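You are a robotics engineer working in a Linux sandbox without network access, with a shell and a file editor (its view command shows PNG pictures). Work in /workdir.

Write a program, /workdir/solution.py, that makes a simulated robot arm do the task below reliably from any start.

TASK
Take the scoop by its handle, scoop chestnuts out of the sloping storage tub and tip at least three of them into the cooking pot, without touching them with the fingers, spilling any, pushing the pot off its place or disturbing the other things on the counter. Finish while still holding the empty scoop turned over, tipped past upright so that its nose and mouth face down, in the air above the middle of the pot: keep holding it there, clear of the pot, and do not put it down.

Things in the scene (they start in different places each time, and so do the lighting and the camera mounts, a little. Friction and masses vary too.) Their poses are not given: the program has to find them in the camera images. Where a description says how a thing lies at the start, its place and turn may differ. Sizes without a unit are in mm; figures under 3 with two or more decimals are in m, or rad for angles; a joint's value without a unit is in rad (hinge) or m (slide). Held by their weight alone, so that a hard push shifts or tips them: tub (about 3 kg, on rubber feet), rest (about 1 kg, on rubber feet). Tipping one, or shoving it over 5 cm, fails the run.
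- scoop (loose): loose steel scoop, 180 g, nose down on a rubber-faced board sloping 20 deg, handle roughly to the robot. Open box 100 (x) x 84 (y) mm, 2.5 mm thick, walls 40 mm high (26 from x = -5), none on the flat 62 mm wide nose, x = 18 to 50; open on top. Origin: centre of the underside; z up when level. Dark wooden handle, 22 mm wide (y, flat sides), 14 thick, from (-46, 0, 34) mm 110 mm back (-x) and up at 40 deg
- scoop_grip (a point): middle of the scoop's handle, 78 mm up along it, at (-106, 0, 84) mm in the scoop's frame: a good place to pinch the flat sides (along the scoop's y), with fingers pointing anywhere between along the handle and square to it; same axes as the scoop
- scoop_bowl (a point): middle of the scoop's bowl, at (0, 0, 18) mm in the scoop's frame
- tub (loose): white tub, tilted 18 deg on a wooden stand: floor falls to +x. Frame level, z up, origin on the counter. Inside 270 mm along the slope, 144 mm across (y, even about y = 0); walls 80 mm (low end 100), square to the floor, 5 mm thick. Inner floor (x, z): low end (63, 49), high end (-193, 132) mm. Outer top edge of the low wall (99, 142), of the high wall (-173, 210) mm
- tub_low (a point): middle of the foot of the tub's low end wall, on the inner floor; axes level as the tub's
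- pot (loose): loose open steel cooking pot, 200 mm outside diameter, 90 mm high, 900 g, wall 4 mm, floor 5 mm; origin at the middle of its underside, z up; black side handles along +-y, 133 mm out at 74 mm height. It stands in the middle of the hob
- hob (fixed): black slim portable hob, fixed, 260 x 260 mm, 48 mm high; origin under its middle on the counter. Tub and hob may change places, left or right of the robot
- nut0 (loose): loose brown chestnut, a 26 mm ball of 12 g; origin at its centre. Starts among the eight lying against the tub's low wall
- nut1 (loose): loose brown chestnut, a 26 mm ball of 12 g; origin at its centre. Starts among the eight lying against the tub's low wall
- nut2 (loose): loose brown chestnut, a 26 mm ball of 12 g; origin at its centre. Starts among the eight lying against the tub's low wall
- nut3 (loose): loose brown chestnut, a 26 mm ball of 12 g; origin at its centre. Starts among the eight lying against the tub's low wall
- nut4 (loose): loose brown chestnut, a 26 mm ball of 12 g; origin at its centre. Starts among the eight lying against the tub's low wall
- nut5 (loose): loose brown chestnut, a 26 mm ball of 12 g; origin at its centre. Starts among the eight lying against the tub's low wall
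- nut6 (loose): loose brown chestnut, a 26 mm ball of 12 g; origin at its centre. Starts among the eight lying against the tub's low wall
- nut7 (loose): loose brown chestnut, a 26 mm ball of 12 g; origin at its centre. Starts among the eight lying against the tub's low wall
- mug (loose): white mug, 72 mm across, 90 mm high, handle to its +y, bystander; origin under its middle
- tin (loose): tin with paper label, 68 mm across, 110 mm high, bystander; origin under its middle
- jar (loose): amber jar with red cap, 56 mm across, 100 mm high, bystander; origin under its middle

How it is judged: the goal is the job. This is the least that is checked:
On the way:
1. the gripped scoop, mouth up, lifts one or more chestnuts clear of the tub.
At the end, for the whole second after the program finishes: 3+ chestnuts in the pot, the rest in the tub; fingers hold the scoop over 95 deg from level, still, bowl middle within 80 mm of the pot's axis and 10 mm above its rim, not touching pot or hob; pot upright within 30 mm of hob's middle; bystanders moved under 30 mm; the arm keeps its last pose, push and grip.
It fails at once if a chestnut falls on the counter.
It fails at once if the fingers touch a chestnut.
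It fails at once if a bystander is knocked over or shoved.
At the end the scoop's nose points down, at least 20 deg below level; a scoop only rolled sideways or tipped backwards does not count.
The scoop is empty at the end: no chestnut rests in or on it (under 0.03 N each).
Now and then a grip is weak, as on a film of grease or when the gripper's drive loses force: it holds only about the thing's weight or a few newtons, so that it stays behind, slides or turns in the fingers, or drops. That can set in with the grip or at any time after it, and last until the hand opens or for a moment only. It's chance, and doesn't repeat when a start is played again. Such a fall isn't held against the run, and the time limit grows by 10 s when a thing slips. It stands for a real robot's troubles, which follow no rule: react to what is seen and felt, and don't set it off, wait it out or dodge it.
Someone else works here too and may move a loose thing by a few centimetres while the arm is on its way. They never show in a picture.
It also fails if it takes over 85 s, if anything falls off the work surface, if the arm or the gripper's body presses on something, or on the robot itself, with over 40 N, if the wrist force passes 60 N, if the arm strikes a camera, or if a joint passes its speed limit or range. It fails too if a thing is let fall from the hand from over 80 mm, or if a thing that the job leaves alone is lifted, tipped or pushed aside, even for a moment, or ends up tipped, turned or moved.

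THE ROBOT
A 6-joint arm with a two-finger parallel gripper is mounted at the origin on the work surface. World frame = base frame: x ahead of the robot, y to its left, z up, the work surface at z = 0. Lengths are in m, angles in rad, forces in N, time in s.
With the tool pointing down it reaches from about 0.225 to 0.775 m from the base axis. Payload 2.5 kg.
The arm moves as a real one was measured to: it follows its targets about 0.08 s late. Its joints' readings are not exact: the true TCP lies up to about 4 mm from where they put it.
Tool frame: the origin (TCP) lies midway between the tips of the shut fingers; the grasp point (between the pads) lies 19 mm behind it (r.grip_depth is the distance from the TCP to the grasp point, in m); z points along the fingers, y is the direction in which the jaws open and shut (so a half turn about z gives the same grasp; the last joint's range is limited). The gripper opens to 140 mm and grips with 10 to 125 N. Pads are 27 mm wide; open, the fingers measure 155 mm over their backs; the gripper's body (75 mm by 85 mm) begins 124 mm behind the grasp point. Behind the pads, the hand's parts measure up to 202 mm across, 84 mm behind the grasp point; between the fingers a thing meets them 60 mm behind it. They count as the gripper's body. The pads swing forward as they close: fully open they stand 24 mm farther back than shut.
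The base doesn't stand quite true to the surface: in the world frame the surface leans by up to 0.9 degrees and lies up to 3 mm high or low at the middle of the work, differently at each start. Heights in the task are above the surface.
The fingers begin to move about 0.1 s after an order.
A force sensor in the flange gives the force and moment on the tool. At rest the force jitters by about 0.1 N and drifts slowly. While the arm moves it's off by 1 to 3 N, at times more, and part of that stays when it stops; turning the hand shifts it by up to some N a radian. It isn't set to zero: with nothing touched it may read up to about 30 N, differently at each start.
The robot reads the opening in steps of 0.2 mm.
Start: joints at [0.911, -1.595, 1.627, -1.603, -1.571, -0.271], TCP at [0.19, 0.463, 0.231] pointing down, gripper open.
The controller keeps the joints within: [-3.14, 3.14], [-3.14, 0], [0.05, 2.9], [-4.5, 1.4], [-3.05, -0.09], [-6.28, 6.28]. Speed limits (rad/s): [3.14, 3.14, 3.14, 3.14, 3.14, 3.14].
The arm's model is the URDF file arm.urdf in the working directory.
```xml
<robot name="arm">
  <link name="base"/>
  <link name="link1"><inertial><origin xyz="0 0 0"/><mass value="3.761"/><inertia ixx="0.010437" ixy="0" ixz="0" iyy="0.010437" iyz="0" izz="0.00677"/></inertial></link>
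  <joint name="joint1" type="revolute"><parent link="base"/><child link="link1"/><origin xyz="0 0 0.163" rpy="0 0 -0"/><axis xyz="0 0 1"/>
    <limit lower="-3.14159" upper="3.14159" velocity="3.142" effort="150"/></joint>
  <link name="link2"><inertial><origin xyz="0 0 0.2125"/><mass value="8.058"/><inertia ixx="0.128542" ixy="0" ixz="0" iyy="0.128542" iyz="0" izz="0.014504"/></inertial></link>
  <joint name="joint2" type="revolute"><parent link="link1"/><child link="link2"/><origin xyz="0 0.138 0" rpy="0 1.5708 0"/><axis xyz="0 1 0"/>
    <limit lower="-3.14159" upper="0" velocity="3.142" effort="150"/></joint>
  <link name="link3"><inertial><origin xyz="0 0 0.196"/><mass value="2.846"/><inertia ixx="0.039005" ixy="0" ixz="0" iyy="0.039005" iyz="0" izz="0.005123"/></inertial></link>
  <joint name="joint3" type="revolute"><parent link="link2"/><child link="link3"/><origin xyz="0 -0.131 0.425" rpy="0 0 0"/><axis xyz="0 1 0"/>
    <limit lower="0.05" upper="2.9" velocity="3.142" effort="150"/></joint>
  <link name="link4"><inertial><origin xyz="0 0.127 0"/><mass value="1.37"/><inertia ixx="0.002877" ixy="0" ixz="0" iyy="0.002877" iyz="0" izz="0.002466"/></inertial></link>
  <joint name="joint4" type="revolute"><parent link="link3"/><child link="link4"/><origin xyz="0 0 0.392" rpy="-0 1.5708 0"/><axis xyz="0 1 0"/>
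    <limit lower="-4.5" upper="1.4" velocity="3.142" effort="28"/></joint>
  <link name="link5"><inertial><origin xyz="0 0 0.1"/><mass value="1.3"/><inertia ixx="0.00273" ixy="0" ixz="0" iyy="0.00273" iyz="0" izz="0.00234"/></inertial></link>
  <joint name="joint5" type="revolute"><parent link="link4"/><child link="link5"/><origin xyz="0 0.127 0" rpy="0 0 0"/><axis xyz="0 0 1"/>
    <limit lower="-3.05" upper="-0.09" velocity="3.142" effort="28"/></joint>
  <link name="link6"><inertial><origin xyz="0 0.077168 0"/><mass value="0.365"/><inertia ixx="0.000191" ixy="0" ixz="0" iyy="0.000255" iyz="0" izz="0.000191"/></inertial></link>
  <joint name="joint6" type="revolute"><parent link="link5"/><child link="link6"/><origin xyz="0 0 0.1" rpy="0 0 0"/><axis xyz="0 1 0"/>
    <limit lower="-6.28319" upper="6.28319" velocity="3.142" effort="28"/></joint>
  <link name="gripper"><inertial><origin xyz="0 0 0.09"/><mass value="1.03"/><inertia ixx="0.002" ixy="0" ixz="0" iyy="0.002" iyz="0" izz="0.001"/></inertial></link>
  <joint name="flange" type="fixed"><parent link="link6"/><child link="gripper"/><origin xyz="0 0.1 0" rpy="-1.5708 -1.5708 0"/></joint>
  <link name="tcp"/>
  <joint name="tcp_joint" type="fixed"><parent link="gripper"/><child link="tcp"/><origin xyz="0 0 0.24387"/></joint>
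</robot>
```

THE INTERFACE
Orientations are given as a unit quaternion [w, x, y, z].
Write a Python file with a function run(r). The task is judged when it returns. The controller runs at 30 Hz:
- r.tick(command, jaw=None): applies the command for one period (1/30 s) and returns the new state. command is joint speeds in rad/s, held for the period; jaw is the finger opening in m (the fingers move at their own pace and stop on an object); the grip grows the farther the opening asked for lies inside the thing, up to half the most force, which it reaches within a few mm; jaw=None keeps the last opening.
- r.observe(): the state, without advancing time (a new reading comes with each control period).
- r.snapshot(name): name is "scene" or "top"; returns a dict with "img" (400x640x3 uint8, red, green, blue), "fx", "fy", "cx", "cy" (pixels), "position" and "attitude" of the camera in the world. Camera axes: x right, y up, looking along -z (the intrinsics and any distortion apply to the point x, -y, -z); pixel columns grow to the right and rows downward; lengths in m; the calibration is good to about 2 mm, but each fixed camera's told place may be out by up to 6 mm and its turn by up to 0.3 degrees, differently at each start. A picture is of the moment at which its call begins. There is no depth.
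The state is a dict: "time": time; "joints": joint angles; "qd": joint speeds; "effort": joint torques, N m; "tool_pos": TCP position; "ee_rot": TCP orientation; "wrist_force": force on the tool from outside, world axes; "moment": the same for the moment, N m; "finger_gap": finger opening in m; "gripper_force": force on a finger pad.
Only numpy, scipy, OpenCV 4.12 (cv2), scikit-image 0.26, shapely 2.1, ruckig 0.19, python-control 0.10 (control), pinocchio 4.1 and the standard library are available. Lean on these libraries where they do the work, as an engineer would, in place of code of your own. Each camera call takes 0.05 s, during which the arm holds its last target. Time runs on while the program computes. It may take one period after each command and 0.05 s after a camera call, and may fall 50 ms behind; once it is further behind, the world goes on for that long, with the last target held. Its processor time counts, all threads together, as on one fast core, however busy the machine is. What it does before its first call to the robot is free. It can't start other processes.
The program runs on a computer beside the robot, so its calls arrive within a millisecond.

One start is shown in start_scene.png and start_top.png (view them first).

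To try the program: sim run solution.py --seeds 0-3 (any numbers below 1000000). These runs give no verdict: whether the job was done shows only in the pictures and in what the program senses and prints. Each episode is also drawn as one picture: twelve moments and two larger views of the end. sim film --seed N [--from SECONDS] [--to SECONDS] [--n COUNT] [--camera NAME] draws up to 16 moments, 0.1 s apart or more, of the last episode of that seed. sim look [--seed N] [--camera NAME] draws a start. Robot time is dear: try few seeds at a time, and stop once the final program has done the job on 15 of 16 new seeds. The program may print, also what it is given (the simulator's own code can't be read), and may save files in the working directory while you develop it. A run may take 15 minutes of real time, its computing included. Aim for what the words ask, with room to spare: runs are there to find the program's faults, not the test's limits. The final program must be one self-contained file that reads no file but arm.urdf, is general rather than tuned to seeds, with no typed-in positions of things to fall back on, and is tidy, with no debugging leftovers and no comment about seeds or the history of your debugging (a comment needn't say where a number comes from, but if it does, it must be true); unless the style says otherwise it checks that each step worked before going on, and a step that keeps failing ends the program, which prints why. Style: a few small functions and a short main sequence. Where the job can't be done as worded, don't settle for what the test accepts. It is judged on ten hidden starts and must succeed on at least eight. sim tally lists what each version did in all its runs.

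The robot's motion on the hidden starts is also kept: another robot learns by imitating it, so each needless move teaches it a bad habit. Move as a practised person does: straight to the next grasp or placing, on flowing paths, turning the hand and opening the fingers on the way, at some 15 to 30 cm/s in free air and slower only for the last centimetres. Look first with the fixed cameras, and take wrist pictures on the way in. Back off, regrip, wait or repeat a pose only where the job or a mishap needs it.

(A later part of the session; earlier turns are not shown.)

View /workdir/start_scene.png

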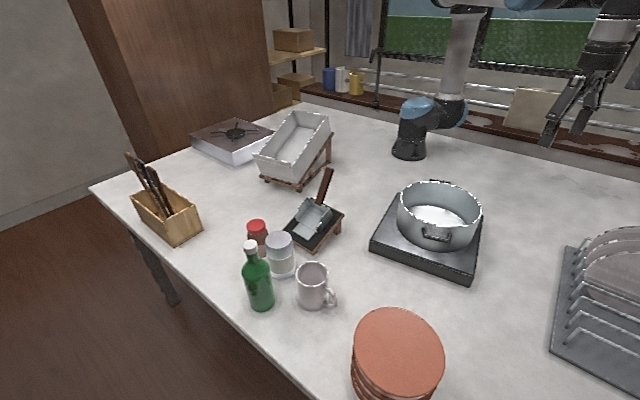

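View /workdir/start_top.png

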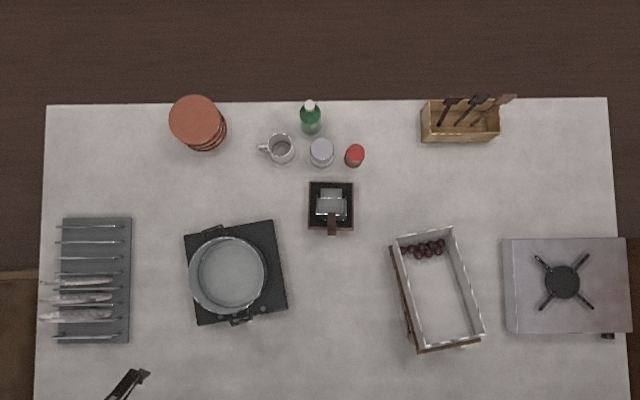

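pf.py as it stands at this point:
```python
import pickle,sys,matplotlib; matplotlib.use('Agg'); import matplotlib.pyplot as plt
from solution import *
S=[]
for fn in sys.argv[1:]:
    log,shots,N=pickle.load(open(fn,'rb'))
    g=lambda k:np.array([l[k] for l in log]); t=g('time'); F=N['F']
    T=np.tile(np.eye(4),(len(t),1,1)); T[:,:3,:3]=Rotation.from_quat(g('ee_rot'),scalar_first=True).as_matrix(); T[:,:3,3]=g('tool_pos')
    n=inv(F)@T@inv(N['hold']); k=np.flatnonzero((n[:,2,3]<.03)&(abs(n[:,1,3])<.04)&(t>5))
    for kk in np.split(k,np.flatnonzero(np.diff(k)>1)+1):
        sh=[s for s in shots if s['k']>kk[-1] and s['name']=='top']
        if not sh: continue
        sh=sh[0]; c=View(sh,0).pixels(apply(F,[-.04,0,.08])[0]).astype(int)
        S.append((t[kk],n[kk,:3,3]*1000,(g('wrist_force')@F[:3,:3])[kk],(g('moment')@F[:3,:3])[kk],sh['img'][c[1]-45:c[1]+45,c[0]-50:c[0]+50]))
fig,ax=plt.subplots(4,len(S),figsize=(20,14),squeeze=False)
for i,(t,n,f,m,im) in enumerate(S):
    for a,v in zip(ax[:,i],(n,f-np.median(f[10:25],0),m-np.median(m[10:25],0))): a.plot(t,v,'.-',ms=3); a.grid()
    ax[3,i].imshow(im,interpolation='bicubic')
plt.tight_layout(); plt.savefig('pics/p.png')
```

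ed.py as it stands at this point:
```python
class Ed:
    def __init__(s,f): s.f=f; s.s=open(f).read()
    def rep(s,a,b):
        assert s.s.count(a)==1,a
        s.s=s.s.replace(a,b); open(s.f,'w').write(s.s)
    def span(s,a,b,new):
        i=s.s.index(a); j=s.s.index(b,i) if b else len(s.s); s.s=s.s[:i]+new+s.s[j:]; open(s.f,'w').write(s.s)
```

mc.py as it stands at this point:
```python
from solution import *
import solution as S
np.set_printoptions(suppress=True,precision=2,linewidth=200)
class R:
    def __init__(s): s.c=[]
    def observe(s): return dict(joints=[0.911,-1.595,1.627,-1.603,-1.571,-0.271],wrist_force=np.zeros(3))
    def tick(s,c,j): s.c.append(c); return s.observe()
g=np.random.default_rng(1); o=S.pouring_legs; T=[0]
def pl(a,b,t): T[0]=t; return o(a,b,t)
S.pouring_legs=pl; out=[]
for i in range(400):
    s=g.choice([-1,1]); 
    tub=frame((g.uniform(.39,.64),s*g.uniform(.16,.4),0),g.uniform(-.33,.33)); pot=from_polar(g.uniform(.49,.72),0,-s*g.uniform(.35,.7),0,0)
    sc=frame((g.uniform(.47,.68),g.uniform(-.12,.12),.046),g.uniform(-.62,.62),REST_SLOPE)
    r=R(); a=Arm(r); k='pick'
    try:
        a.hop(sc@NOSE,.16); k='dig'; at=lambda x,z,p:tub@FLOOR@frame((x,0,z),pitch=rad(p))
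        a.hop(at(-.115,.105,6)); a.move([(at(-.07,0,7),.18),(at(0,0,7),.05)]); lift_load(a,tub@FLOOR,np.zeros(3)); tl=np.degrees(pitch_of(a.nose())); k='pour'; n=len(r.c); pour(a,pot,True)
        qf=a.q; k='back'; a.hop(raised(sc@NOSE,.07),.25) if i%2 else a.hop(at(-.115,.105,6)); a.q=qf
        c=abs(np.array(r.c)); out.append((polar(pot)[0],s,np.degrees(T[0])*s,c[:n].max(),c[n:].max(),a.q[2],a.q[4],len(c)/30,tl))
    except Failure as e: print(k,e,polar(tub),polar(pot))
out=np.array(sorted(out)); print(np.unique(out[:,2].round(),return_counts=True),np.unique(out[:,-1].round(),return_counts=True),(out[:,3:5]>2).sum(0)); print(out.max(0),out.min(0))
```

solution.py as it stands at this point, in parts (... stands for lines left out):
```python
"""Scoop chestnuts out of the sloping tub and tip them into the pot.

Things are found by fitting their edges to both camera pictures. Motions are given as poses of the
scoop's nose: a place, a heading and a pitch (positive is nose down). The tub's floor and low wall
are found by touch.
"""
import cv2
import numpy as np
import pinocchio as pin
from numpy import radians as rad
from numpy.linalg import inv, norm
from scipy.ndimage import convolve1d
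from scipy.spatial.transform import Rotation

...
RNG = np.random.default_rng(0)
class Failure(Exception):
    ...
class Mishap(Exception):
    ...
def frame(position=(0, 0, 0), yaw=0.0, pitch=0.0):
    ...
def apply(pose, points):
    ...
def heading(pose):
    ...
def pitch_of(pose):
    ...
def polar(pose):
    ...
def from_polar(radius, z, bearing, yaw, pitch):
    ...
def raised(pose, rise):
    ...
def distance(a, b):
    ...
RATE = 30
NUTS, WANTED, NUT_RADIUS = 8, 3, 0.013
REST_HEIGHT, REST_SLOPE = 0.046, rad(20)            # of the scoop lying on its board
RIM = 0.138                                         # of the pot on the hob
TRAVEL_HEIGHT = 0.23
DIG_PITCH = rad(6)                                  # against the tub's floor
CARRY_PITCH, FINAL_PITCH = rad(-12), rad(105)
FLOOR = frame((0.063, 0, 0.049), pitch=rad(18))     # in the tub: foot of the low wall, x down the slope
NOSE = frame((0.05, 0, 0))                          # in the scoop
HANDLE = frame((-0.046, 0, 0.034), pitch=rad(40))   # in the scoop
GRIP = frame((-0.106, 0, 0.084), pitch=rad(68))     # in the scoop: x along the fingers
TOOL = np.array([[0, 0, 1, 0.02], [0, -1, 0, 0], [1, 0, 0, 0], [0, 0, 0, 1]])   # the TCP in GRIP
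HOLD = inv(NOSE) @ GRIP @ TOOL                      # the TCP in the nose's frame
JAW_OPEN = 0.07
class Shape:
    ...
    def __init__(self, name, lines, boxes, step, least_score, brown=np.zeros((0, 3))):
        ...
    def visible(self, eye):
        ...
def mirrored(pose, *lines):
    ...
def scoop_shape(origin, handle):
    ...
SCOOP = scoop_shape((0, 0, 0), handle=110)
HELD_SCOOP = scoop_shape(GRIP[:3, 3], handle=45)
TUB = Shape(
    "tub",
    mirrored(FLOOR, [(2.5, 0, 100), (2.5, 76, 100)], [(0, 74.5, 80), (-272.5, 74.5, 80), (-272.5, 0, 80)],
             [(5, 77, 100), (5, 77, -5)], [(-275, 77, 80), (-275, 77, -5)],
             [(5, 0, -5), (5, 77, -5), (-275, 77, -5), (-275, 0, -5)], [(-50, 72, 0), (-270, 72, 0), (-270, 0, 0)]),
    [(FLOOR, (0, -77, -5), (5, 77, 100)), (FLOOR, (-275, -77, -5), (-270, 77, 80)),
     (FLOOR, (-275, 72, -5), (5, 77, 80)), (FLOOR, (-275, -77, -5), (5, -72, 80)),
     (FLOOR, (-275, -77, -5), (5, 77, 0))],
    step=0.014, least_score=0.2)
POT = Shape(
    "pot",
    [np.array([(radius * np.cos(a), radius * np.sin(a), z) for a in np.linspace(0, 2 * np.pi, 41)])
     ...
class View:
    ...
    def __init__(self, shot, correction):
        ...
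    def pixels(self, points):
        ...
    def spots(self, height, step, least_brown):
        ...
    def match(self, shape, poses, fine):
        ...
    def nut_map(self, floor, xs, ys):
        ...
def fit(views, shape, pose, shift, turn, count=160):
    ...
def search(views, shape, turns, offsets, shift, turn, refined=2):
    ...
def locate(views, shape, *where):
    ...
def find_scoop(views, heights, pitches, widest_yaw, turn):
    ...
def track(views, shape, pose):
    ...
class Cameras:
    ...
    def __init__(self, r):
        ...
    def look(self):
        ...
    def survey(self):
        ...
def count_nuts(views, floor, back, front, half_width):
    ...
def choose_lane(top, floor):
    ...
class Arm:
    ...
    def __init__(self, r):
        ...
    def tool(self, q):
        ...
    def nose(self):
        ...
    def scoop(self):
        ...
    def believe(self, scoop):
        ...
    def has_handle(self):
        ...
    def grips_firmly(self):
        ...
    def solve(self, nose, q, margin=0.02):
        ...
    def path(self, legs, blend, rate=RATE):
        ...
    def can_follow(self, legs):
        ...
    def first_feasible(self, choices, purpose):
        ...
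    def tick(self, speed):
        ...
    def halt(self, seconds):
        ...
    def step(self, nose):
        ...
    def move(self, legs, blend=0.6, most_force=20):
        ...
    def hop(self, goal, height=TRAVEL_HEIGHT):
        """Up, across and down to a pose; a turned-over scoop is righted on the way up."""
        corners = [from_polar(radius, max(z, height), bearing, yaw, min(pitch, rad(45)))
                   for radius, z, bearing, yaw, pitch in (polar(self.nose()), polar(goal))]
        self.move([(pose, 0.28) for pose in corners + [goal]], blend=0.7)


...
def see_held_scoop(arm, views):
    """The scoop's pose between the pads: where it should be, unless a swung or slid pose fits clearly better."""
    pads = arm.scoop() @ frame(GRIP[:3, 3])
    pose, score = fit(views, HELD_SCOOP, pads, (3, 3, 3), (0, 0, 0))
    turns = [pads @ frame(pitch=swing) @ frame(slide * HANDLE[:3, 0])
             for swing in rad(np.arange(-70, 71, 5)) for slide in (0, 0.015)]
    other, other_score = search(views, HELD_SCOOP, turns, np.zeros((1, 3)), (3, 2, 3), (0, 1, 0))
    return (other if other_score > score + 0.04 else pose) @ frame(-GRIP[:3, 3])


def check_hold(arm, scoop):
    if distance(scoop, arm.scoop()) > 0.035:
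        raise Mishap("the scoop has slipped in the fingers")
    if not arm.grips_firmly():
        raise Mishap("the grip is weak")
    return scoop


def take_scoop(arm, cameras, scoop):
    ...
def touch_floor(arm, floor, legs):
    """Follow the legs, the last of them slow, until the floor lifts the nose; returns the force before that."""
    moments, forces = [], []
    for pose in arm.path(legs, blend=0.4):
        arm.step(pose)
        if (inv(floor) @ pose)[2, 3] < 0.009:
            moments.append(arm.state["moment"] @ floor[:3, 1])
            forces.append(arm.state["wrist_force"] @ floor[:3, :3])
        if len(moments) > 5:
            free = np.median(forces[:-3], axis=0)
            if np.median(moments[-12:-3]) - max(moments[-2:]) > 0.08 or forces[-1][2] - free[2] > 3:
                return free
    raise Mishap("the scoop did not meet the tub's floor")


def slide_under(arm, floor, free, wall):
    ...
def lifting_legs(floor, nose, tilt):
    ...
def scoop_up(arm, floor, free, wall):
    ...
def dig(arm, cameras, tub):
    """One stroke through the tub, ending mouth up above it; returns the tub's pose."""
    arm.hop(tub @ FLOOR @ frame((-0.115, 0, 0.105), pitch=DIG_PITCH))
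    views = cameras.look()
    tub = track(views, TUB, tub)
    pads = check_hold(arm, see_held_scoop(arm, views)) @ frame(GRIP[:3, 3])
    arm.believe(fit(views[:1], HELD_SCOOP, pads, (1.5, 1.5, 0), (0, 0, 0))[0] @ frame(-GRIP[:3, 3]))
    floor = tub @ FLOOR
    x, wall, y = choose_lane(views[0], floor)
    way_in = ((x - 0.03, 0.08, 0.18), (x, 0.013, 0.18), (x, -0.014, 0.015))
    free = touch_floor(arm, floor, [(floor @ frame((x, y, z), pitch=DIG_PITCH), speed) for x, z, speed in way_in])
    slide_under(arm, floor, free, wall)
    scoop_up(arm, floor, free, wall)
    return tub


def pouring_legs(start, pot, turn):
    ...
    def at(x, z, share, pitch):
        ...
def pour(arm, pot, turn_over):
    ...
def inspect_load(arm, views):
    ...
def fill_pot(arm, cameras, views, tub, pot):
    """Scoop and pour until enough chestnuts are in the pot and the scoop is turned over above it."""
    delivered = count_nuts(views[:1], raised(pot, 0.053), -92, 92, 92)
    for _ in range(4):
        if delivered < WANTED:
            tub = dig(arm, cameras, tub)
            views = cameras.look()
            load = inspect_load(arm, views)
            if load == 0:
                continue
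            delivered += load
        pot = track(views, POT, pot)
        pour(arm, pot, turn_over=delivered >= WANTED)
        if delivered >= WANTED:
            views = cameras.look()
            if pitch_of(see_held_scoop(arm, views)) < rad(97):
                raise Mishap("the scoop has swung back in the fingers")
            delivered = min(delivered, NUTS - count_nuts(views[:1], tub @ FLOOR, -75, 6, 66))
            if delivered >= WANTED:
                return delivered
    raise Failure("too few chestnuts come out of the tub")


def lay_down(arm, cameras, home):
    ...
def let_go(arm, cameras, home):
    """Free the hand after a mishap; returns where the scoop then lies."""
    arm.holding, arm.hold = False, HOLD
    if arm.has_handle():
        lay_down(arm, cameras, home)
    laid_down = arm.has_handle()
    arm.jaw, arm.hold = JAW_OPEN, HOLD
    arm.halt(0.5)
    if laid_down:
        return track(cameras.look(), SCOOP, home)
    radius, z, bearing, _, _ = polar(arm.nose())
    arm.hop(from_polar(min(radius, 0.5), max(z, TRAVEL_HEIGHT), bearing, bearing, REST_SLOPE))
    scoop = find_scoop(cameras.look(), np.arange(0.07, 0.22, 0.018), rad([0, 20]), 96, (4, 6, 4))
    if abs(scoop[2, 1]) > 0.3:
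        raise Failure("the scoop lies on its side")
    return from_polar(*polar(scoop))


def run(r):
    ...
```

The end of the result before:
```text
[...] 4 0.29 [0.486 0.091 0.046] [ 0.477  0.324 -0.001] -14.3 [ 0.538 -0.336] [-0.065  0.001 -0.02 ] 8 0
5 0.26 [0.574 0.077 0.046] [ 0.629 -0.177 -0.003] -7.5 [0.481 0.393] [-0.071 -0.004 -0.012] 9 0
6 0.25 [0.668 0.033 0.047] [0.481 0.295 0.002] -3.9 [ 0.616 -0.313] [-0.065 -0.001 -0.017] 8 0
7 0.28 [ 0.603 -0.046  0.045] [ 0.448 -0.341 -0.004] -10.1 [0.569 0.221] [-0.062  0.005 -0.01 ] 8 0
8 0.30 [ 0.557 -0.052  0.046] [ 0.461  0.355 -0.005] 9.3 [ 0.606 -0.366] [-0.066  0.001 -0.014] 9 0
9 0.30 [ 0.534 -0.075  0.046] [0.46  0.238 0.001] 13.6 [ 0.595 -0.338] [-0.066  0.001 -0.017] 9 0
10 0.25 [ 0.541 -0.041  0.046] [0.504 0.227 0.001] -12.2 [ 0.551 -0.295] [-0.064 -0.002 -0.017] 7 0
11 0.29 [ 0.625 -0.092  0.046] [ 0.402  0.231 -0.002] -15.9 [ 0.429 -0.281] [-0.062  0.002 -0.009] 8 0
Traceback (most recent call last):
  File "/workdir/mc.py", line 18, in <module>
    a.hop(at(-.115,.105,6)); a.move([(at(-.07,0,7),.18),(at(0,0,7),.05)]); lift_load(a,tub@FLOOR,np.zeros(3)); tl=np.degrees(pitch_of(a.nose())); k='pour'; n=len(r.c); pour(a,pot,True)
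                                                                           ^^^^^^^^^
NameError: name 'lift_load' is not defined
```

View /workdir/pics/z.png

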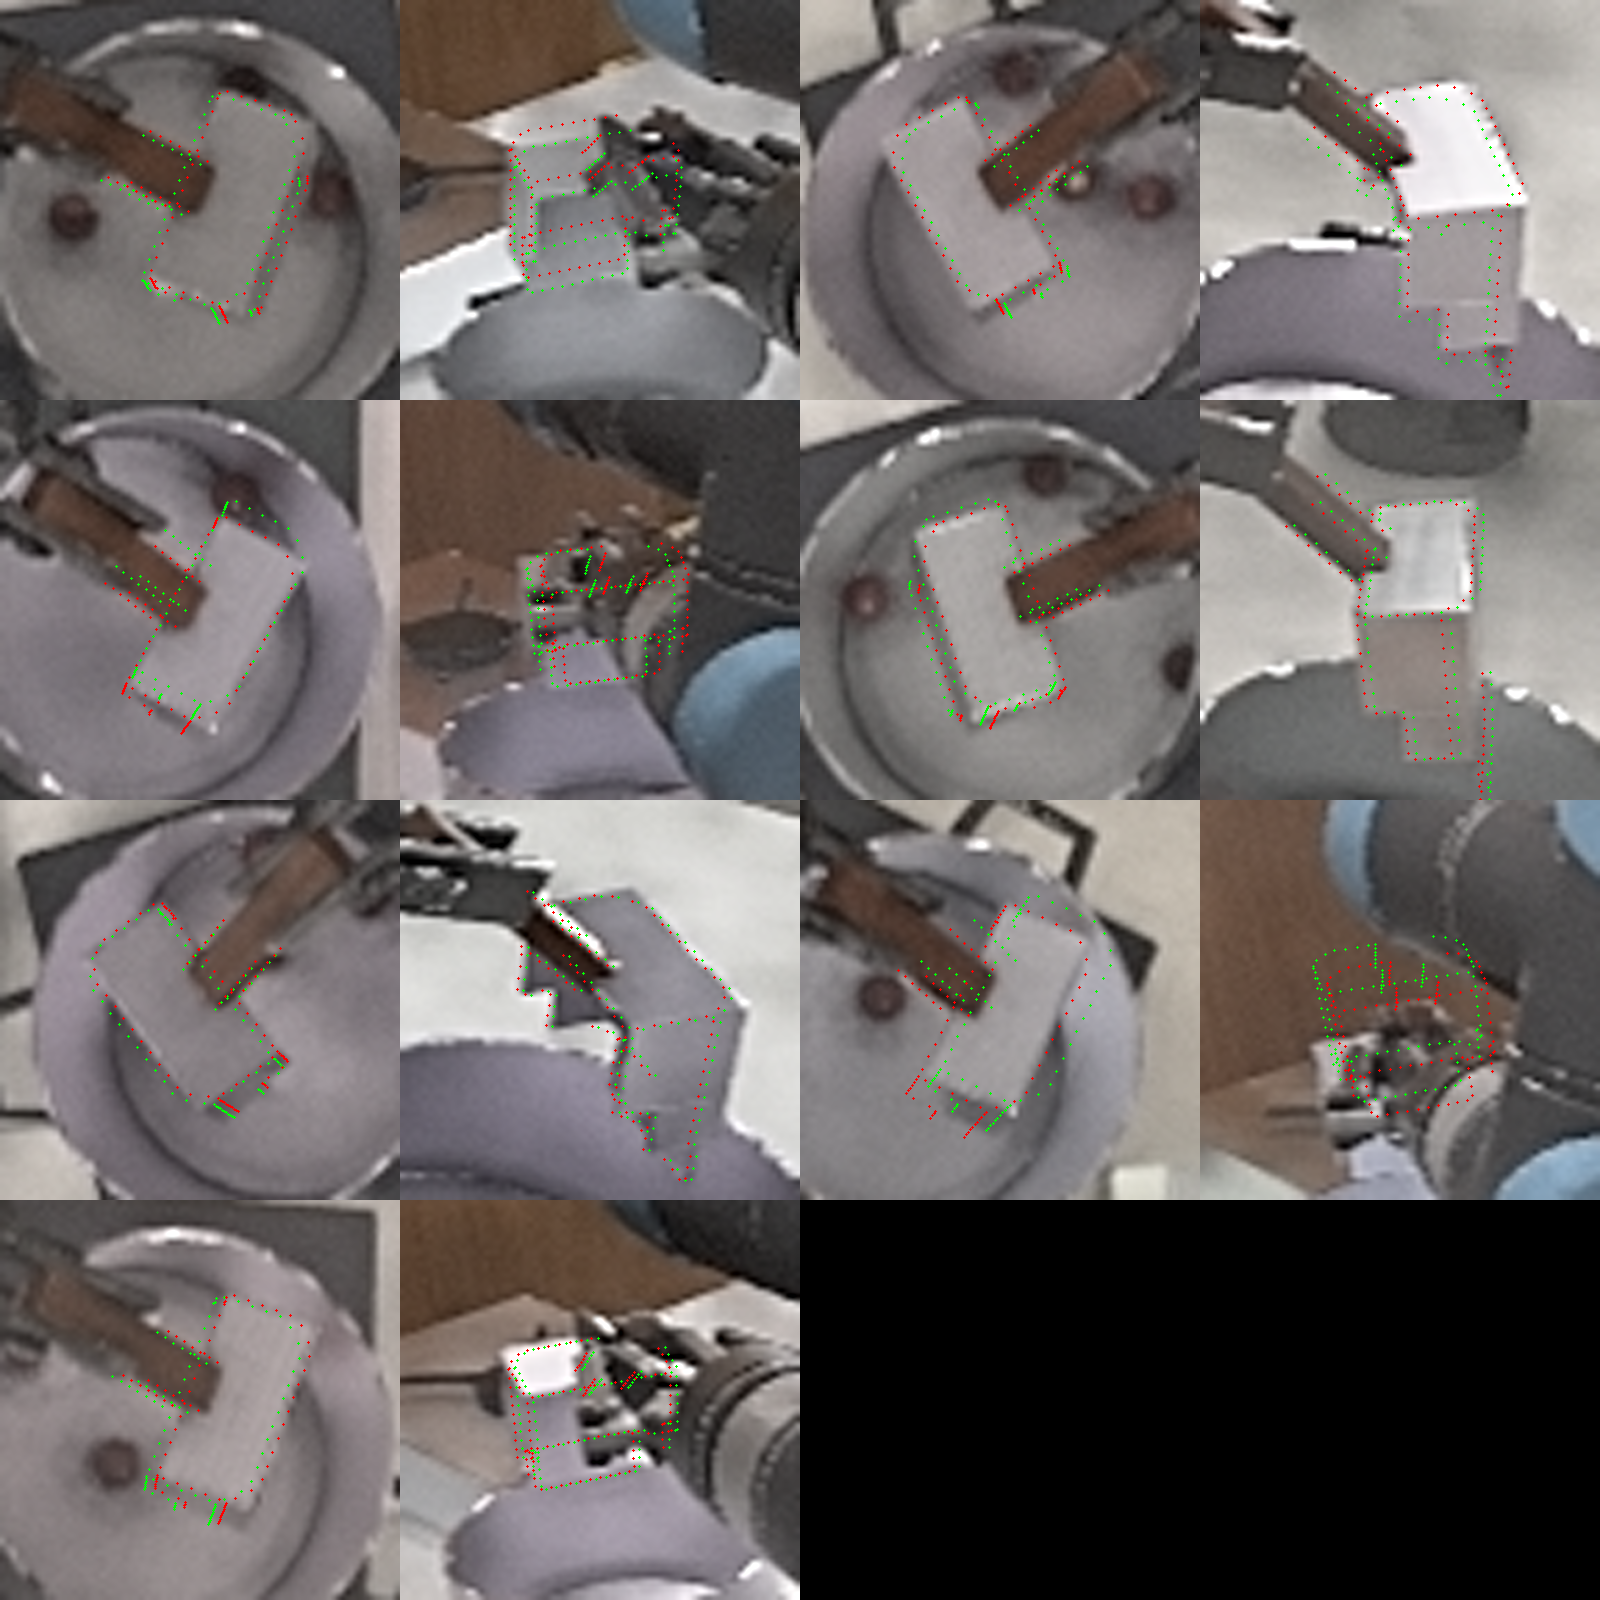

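```bash
cd /workdir; sed -i 's/lift_load(a,tub@FLOOR,np.zeros(3))/scoop_up(a,tub@FLOOR,np.zeros(3),0.003)/; s/range(400)/range(200)/' mc.py; OMP_NUM_THREADS=1 python mc.py
cat > fault.py <<'E'

_F={}
PLAN={'0.52402':(0,99,4),'0.53862':(7.3,99,4),'0.51755':(20.6,99,4),'0.53065':(10.6,0.5,0)}
_run2=run
def run(r):
    _F.clear(); _F.update(plan=PLAN['%.5f'%r.snapshot('top')['position'][0]],j=.0200,on=None,over=False); _run2(r)
def FAULT(r,c,jaw):
    t0,dur,force=_F['plan']; s=r.observe()
    if _F['on'] is None and s['time']>t0 and jaw==0 and s['gripper_force']>30: _F['on']=s['time']; print('FAULT on',s['time'])
    if _F['on'] is not None and (jaw>0 or s['time']>_F['on']+dur): _F['over']=True
    if _F['on'] is None or _F['over']: return r.tick(c,jaw)
    if force: _F['j']+=np.clip((s['gripper_force']-force)*5e-6,-2e-5,6e-5)
    s=r.tick(c,_F['j'] if force else .04)
    return dict(s,gripper_force=60.,true_force=s['gripper_force'])
E
cat solution.py wrap.py fault.py > dev.py; sim run dev.py --seeds 0-3 | grep -v "0.0 locate"
```

```text
back the way leads out of the arm's reach [ 0.52  0.    0.58 -0.03  0.  ] [ 0.71  0.   -0.68 -0.   -0.  ]
back the way leads out of the arm's reach [ 0.75  0.   -0.56 -0.3   0.  ] [ 0.68  0.    0.68 -0.   -0.  ]
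back the way leads out of the arm's reach [ 0.74  0.   -0.54 -0.23  0.  ] [ 0.71  0.    0.44 -0.   -0.  ]
back the way leads out of the arm's reach [ 0.71  0.    0.44  0.05 -0.  ] [ 0.72  0.   -0.66 -0.   -0.  ]
back the way leads out of the arm's reach [ 0.59  0.    0.62 -0.3   0.  ] [ 0.71  0.   -0.42 -0.   -0.  ]
back the way leads out of the arm's reach [ 0.61  0.   -0.6  -0.18  0.  ] [ 0.7   0.    0.45 -0.   -0.  ]
back the way leads out of the arm's reach [ 0.7   0.    0.51 -0.02  0.  ] [ 0.71  0.   -0.66 -0.   -0.  ]
(array([ 90.,  95., 100., 110.]), array([159,  17,  14,   3])) (array([-15., -12.]), array([189,   4])) [ 0 56]
[  0.72   1.   110.     1.92   2.23   1.27  -0.46  25.6  -12.  ] [  0.49  -1.    90.     0.73   1.25   0.44  -2.9   20.37 -15.  ]
seed 0: ran (14.09 s, 0.38 s of it while the program computed)
  peaks (forces smoothed over 0.04 s; joint_speed as a share of its limit): {'wrist_N': 14.34, 'joint_speed': 0.48}
  printed:
    3.5 locate scoop [522.3 116.6  46.9] y26.0 p19.9 0.52
    FAULT on 4.8833
    5.7 see_held_scoop [ 3.2 -2.9  3.7] y-0.0 p-0.0 0.64 0.65
    5.7 count_nuts 0 [0.]
    8.2 locate tub [474.4 388.5   0.5] y-15.8 p-0.0 0.36
    8.2 see_held_scoop [-66.3   0.5 -52.3] y-0.0 p32.9 0.29 0.43
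    mishap: the scoop has slipped in the fingers
    10.9 see_held_scoop [17.5 -2.4 55. ] y0.0 p-23.4 0.21 0.27
    the scoop met its board early
    stopped: cannot see the scoop
    data/r_0.52402.pkl q [-0.11 -1.7   1.83 -1.73 -1.55 -0.54]
seed 1: ran (37.21 s, 0.56 s of it while the program computed)
  peaks (forces smoothed over 0.04 s; joint_speed as a share of its limit): {'wrist_N': 4.95, 'joint_speed': 0.46}
  printed:
    3.8 locate scoop [588.1  82.2  47.3] y-8.0 p20.0 0.52
    6.0 see_held_scoop [ 0.3  1.2 -1. ] y0.0 p0.0 0.57 0.58
    6.0 count_nuts 0 [0.]
    FAULT on 7.325
    8.7 locate tub [ 473.5 -205.8   -0.5] y15.4 p-0.0 0.49
    8.7 see_held_scoop [-11.2   1.8 -16.3] y0.0 p5.9 0.46 0.53
    8.7 choose_lane [-68.  -3. -12.]
    mishap: the scoop did not meet the tub's floor
    14.8 see_held_scoop [-42.6   1.8 -38.5] y0.0 p22.6 0.17 0.44
    17.9 locate scoop [588.6  83.7  47.3] y-9.2 p20.0 0.62
    20.3 see_held_scoop [-0.   1.5 -0.5] y0.0 p-0.0 0.57 0.58
    20.3 count_nuts 0 [0.]
    23.1 locate tub [ 473.6 -205.6   -0.5] y15.6 p-0.0 0.50
    23.1 see_held_scoop [ -2.4   0.8 -10.2] y-0.0 p-0.0 0.57 0.58
    23.1 choose_lane [-68.  -3. -12.]
    25.0 touch_floor [-68.  -12.   -0.5] y0.0 p6.0
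    26.5 slide_under [-11.4 -11.9  -0.5] y0.0 p6.0
    29.4 see_held_scoop [-2.   2.7 -8.8] y0.0 p0.0 0.58 0.59
    29.4 count_nuts 4 [2.79 4.12]
    29.4 locate pot [505.9 360.4   0. ] y-0.0 p-0.0 0.50
    35.8 see_held_scoop [-0.8  2.8 -4. ] y-0.0 p0.0 0.46 0.50
    35.8 count_nuts 1 [0.98]
    done: about 4 chestnuts tipped into the pot
    data/r_0.53862.pkl q [-0.15 -0.7   0.72 -0.19 -0.77  0.13]
seed 2: ran (22.21 s, 0.53 s of it while the program computed)
  peaks (forces smoothed over 0.04 s; joint_speed as a share of its limit): {'wrist_N': 9.15, 'joint_speed': 0.43}
  printed:
    3.8 locate scoop [563.  113.2  46.4] y-25.2 p20.0 0.59
    5.9 see_held_scoop [ 0.8  0.3 -0.6] y0.0 p-0.0 0.66 0.66
    5.9 count_nuts 0 [0.]
    8.6 locate tub [473.1 365.3  -1. ] y-10.0 p-0.0 0.33
    8.6 see_held_scoop [ 0.7 -0.3 -4.7] y0.0 p0.0 0.54 0.56
    8.6 choose_lane [-64.   2. -12.]
    10.0 touch_floor [-64.  -12.    6.5] y-0.0 p6.0
    11.5 slide_under [ -6.8 -12.1   6.4] y-0.0 p6.0
    14.4 see_held_scoop [ 1.   0.7 -8.5] y-0.0 p0.0 0.59 0.62
    14.4 count_nuts 5 [5.11 5.43]
    14.4 locate pot [ 563.7 -224.7   -0. ] y-0.0 p-0.0 0.51
    FAULT on 20.625
    20.8 see_held_scoop [ -6.   -1.3 -10.4] y0.0 p4.3 0.34 0.38
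    20.8 count_nuts 2 [2.01]
    done: about 5 chestnuts tipped into the pot
    data/r_0.51755.pkl q [ 0.03 -0.78  0.87 -0.39 -2.71 -0.27]
seed 3: ran (34.13 s, 2.21 s of it while the program computed)
  peaks (forces smoothed over 0.04 s; joint_speed as a share of its limit): {'wrist_N': 7.65, 'joint_speed': 0.54}
  printed:
    3.8 locate scoop [521.2  30.7  45.6] y10.5 p20.0 0.56
    5.9 see_held_scoop [ 2.3 -1.8  2.4] y-0.0 p-0.0 0.65 0.66
    5.9 count_nuts 0 [0.]
    8.3 locate tub [ 496.1 -168.4   -4.7] y17.7 p-0.0 0.37
    8.3 see_held_scoop [ 0.7 -1.  -2.5] y-0.0 p0.0 0.52 0.53
    8.3 choose_lane [-59.   6. -19.]
    10.2 touch_floor [-59.  -19.    0.7] y0.0 p6.0
    FAULT on 10.6167
    mishap: the scoop has left the fingers
    13.5 locate scoop [ 510.2 -180.3   69.4] y21.9 p14.4 0.54
    16.8 locate scoop [ 508.8 -179.9   69.4] y18.4 p14.4 0.51
    18.9 see_held_scoop [-6.4 -3.6  0.8] y-0.0 p-0.0 0.47 0.47
    18.9 count_nuts 0 [0.]
    20.7 locate tub [ 494.3 -166.4   -4.7] y15.0 p-0.0 0.38
    20.7 see_held_scoop [-4.7 -3.7 -6.9] y-0.0 p0.0 0.54 0.54
    20.7 choose_lane [-57.   8.  16.]
    22.4 touch_floor [-57.   16.    2.7] y0.0 p6.0
    23.9 slide_under [-0.4 16.1  2.7] y0.0 p6.0
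    26.9 see_held_scoop [-4.4 -2.8 -8.1] y0.0 p-0.0 0.56 0.57
    26.9 count_nuts 5 [3.   4.87]
    26.9 locate pot [523.5 320.   -0. ] y-0.0 p-0.0 0.48
    32.7 see_held_scoop [-17.8   3.   -8.8] y0.0 p7.0 0.49 0.56
    32.7 count_nuts 1 [0.57]
    done: about 5 chestnuts tipped into the pot
    data/r_0.53065.pkl q [-0.23 -0.72  0.76 -0.21 -0.78  0.12]
seed 0 drawn, picture: /workdir/pics/film_29_0.png
seed 1 drawn, picture: /workdir/pics/film_29_1.png
seed 2 drawn, picture: /workdir/pics/film_29_2.png
seed 3 drawn, picture: /workdir/pics/film_29_3.png
4 run
```

```bash
cd /workdir; mkdir -p d; cp data/r_0.5{2402,3862,1755,3065}.pkl d/; sim film --seed 0 --from 7.5 --to 13 --n 12; python pf.py d/r_0.51755.pkl c/r_0.49905.pkl c/r_0.52725.pkl c/r_0.52975.pkl d/r_0.53862.pkl
```

View /workdir/pics/film_29_0.png

View /workdir/pics/p.png

```text
picture: /workdir/pics/part_0_0.png
```

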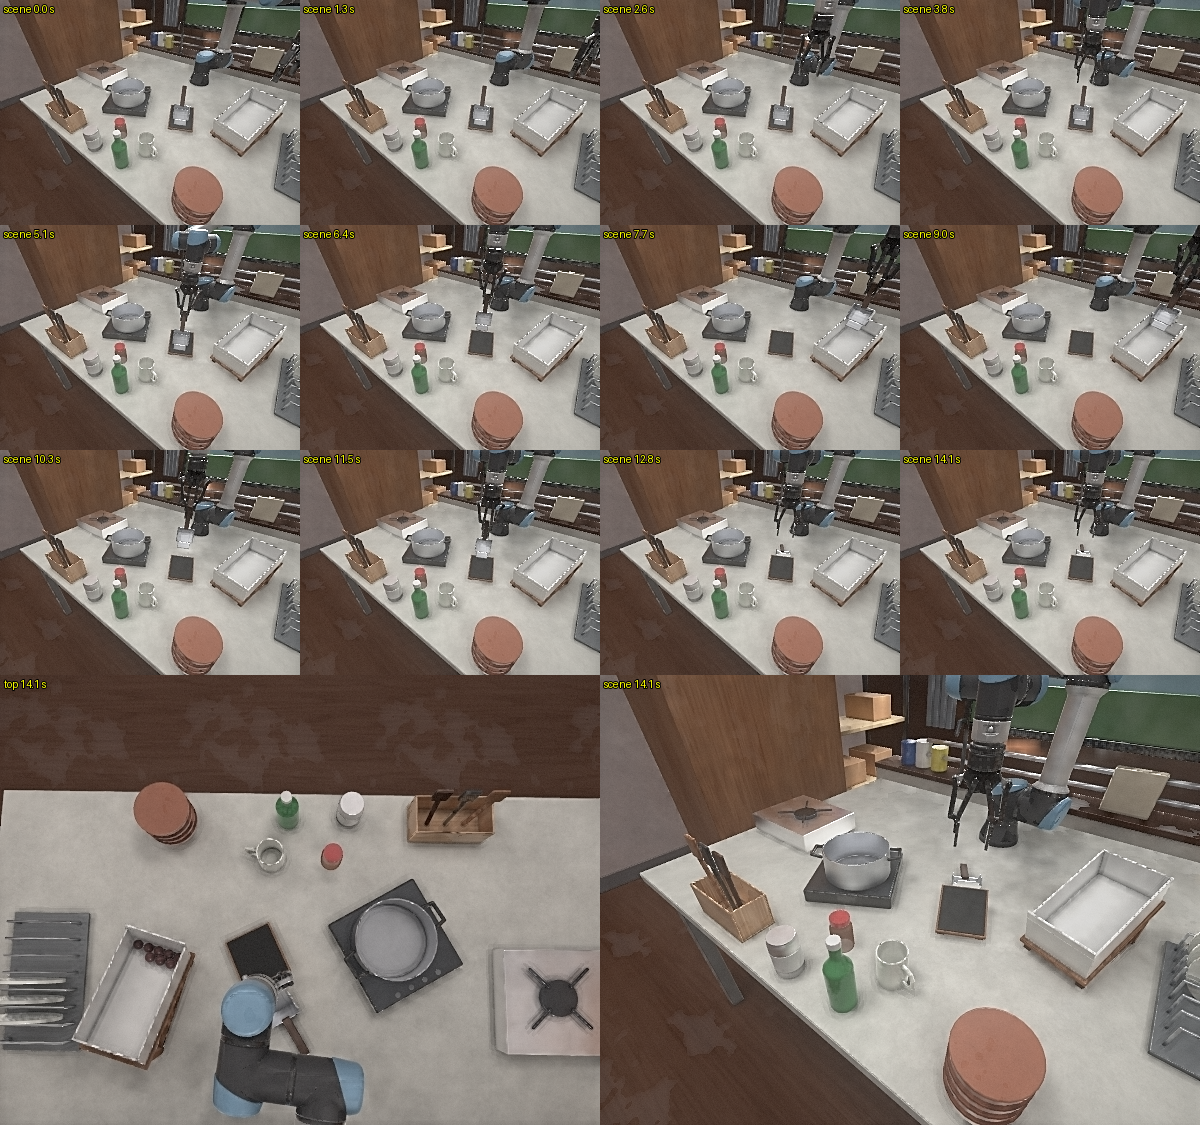

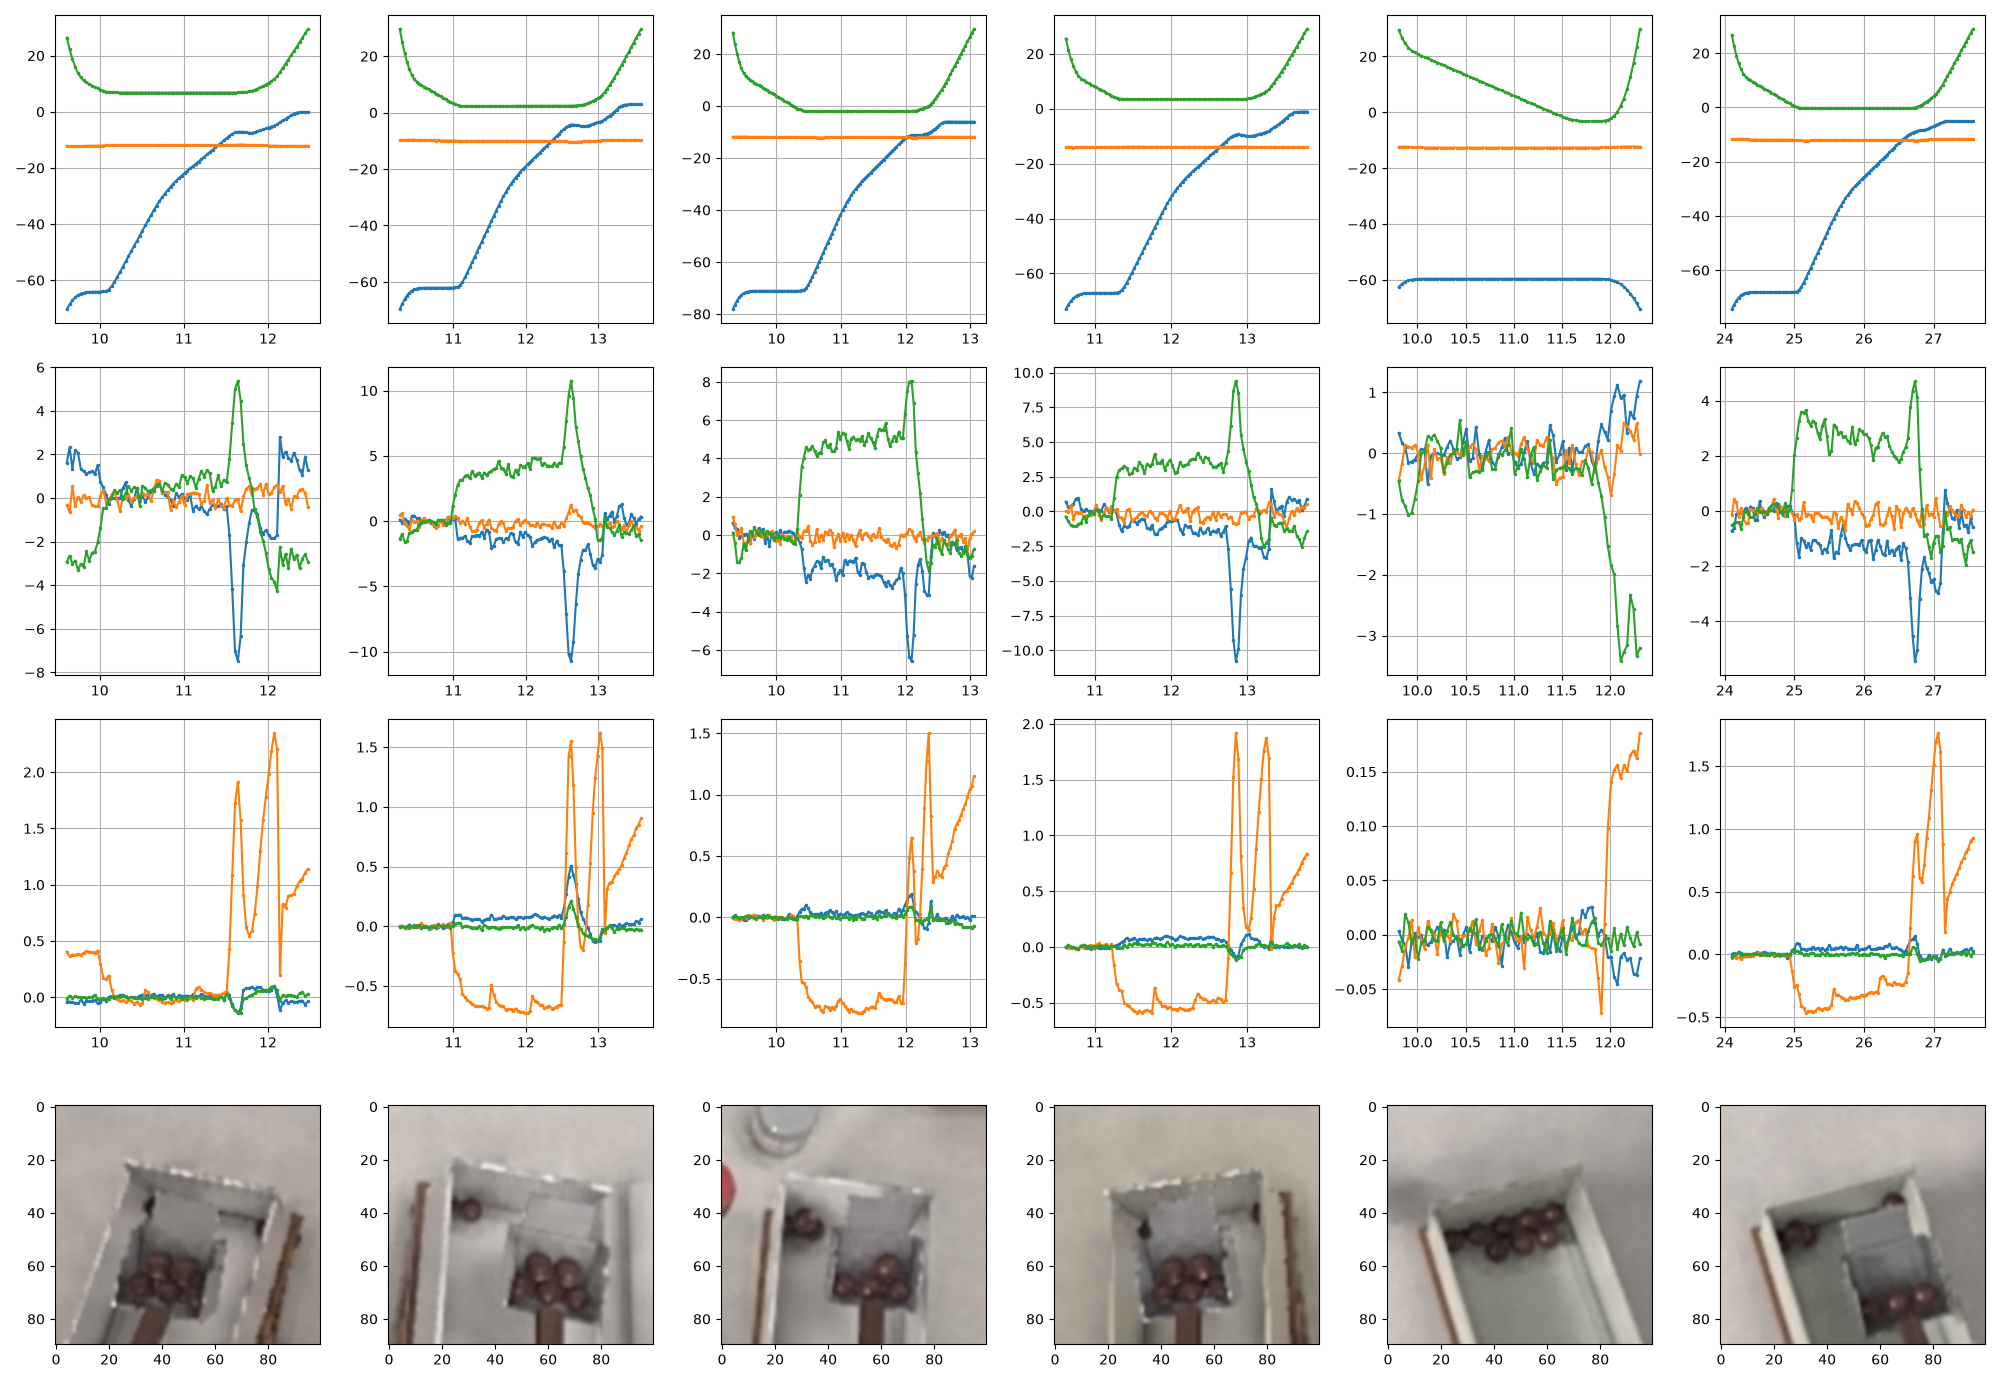

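```bash
cd /workdir; python - <<'E'
from ed import Ed
e=Ed('solution.py')
e.span("    pose, score = fit(views, HELD_SCOOP, pads","\n\ndef check_hold",'''    pose, score = fit(views, HELD_SCOOP, pads, (3, 3, 3), (0, 1.3, 0))
    turns = [pads @ frame(pitch=swing) @ frame(slide * HANDLE[:3, 0])
             for swing in rad(np.arange(-70, 71, 7)) for slide in (0, 0.018, 0.036)]
    offsets = np.mgrid[-1:2, 0:1, -1:2].reshape(3, -1).T * 0.007 @ pads[:3, :3].T
    other, other_score = search(views, HELD_SCOOP, turns, offsets, (3, 3, 3), (0, 1.5, 0))
    return (other if other_score > score + 0.07 else pose) @ frame(-GRIP[:3, 3])
''')
e.rep("[2, 3] < 0.009:","[2, 3] < 0.012:"); e.rep("(x, 0.013, 0.18), (x, -0.014, 0.015)","(x, 0.014, 0.18), (x, -0.014, 0.016)")
e.rep("min(pitch, rad(45))","min(pitch, rad(25))")
e.rep("see_held_scoop(arm, views)) < rad(97):\n                raise Mishap(\"the scoop has swung back in the fingers\")","see_held_scoop(arm, views)) < rad(97) or not arm.grips_firmly():\n                raise Mishap(\"the scoop is not held turned over\")")
e.rep('''    if laid_down:
        return track(cameras.look(), SCOOP, home)
''','''    if laid_down:
        with suppress(Failure):
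            return track(cameras.look(), SCOOP, home)
''')
e.rep("import cv2\n","from contextlib import suppress\n\nimport cv2\n")
E
cat > th.py <<'E'
from solution import *
import solution as So
import pickle,glob,sys,time
np.set_printoptions(suppress=True,precision=2,linewidth=200)
def st(p): return '%s p%.1f'%(np.round(p[:3,3]*1000,1),np.degrees(pitch_of(p)))
L=[]; of=So.fit
def f2(*a): v=of(*a); L.append(v[1]); return v
So.fit=f2
for f in sys.argv[1:]:
    log,shots,N=pickle.load(open(f,'rb')); print(f,end=' ')
    for k,exp,got,eyes in N['held']:
        S=shots[k-2:k]; V=[View(s,e-s['position']) for s,e in zip(S,eyes)]
        class A: scoop=staticmethod(lambda:exp)
        t=time.process_time(); p=see_held_scoop(A,V); t=time.process_time()-t; d=max(L[-2:])-L[-3]
        print('| %.0fs %.2f%+.2f'%(S[0]['time'],L[-3],d),st(inv(exp)@p) if d>.04 else 'p%.1f'%np.degrees(pitch_of(inv(exp)@p)),end=' ')
    print('%.2f'%t)
E
export OMP_NUM_THREADS=1; python th.py b/* c/* d/*; python mc.py
```

```text
b/r_0.51755.pkl | 6s 0.66-0.00 p-0.9 | 8s 0.59-0.00 p-0.3 | 15s 0.59-0.00 p0.3 | 21s 0.36+0.00 p-3.4 0.06
b/r_0.52725.pkl | 6s 0.57+0.00 p3.3 | 8s 0.41-0.00 p0.1 | 16s 0.61+0.00 p2.3 | 24s 0.43+0.00 p1.7 | 31s 0.64+0.00 p2.8 | 33s 0.42-0.00 p2.0 | 40s 0.63-0.00 p3.8 | 41s 0.43-0.00 p3.3 | 48s 0.64+0.01 p3.9 0.06
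b/r_0.53065.pkl | 6s 0.66+0.00 p2.3 | 8s 0.55-0.00 p-1.2 | 15s 0.58+0.00 p-1.2 | 21s 0.59+0.00 p1.9 0.06
b/r_0.55101.pkl | 6s 0.70-0.00 p1.8 | 8s 0.57-0.00 p-1.5 | 15s 0.54+0.00 p-0.6 | 21s 0.43-0.00 p2.4 0.06
c/r_0.49905.pkl | 6s 0.64-0.00 p2.8 | 9s 0.54-0.00 p0.3 | 15s 0.60+0.00 p-1.2 | 22s 0.51-0.00 p-2.8 0.06
c/r_0.52725.pkl | 6s 0.57+0.00 p3.3 | 8s 0.50+0.00 p2.5 | 15s 0.65-0.00 p1.4 | 22s 0.53+0.00 p1.1 0.06
c/r_0.52975.pkl | 6s 0.46+0.00 p0.5 | 10s 0.51+0.00 p-1.9 | 16s 0.53+0.00 p-2.7 | 23s 0.33+0.10 [-47.3   5.  -20.2] p17.8 0.06
c/r_0.53209.pkl | 6s 0.45-0.00 p1.8 | 9s 0.52+0.00 p-0.8 | 16s 0.53-0.00 p-2.7 | 22s 0.37+0.01 p0.6 0.06
d/r_0.51755.pkl | 6s 0.66+0.00 p0.1 | 9s 0.56+0.00 p3.9 | 14s 0.62+0.00 p3.0 | 21s 0.38+0.00 p3.9 0.06
d/r_0.52402.pkl | 6s 0.65+0.00 p3.1 | 8s 0.29+0.14 [-65.9   0.4 -52.1] p32.5 | 11s 0.22+0.04 [-8.  -4.8 12.1] p-3.9 0.07
d/r_0.53065.pkl | 6s 0.66-0.00 p1.9 | 8s 0.53-0.00 p-1.9 | 19s 0.47-0.00 p-3.1 | 21s 0.54+0.00 p0.6 | 27s 0.57+0.00 p1.3 | 33s 0.56+0.01 p3.9 0.06
d/r_0.53862.pkl | 6s 0.58-0.00 p2.1 | 9s 0.52+0.01 p3.9 | 15s 0.24+0.20 [-42.6   1.6 -39.2] p22.5 | 20s 0.58+0.00 p2.5 | 23s 0.58+0.00 p2.6 | 29s 0.59-0.00 p2.3 | 36s 0.50+0.00 p3.8 0.06
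back the way leads out of the arm's reach [ 0.57  0.   -0.41 -0.22  0.  ] [ 0.71  0.    0.53 -0.   -0.  ]
back the way leads out of the arm's reach [ 0.52  0.    0.58 -0.03  0.  ] [ 0.71  0.   -0.68 -0.   -0.  ]
back the way leads out of the arm's reach [ 0.62  0.   -0.29 -0.27  0.  ] [ 0.71  0.    0.61 -0.   -0.  ]
back the way leads out of the arm's reach [ 0.71  0.    0.56 -0.15  0.  ] [ 0.72  0.   -0.49 -0.   -0.  ]
back the way leads out of the arm's reach [ 0.5   0.    0.6   0.19 -0.  ] [ 0.72  0.   -0.52 -0.   -0.  ]
back the way leads out of the arm's reach [ 0.74  0.   -0.54 -0.23  0.  ] [ 0.71  0.    0.44 -0.   -0.  ]
back the way leads out of the arm's reach [ 0.67  0.   -0.54 -0.26  0.  ] [ 0.71  0.    0.59 -0.   -0.  ]
back the way leads out of the arm's reach [ 0.71  0.    0.44  0.05 -0.  ] [ 0.72  0.   -0.66 -0.   -0.  ]
back the way leads out of the arm's reach [ 0.61  0.   -0.6  -0.18  0.  ] [ 0.7   0.    0.45 -0.   -0.  ]
(array([ 90.,  95., 100.]), array([159,  19,  13])) (array([-15., -12.]), array([187,   4])) [ 0 56]
[  0.71   1.   100.     1.92   2.23   1.27  -0.59  25.93 -12.  ] [  0.49  -1.    90.     0.73   1.25   0.44  -2.9   20.7  -15.  ]
```

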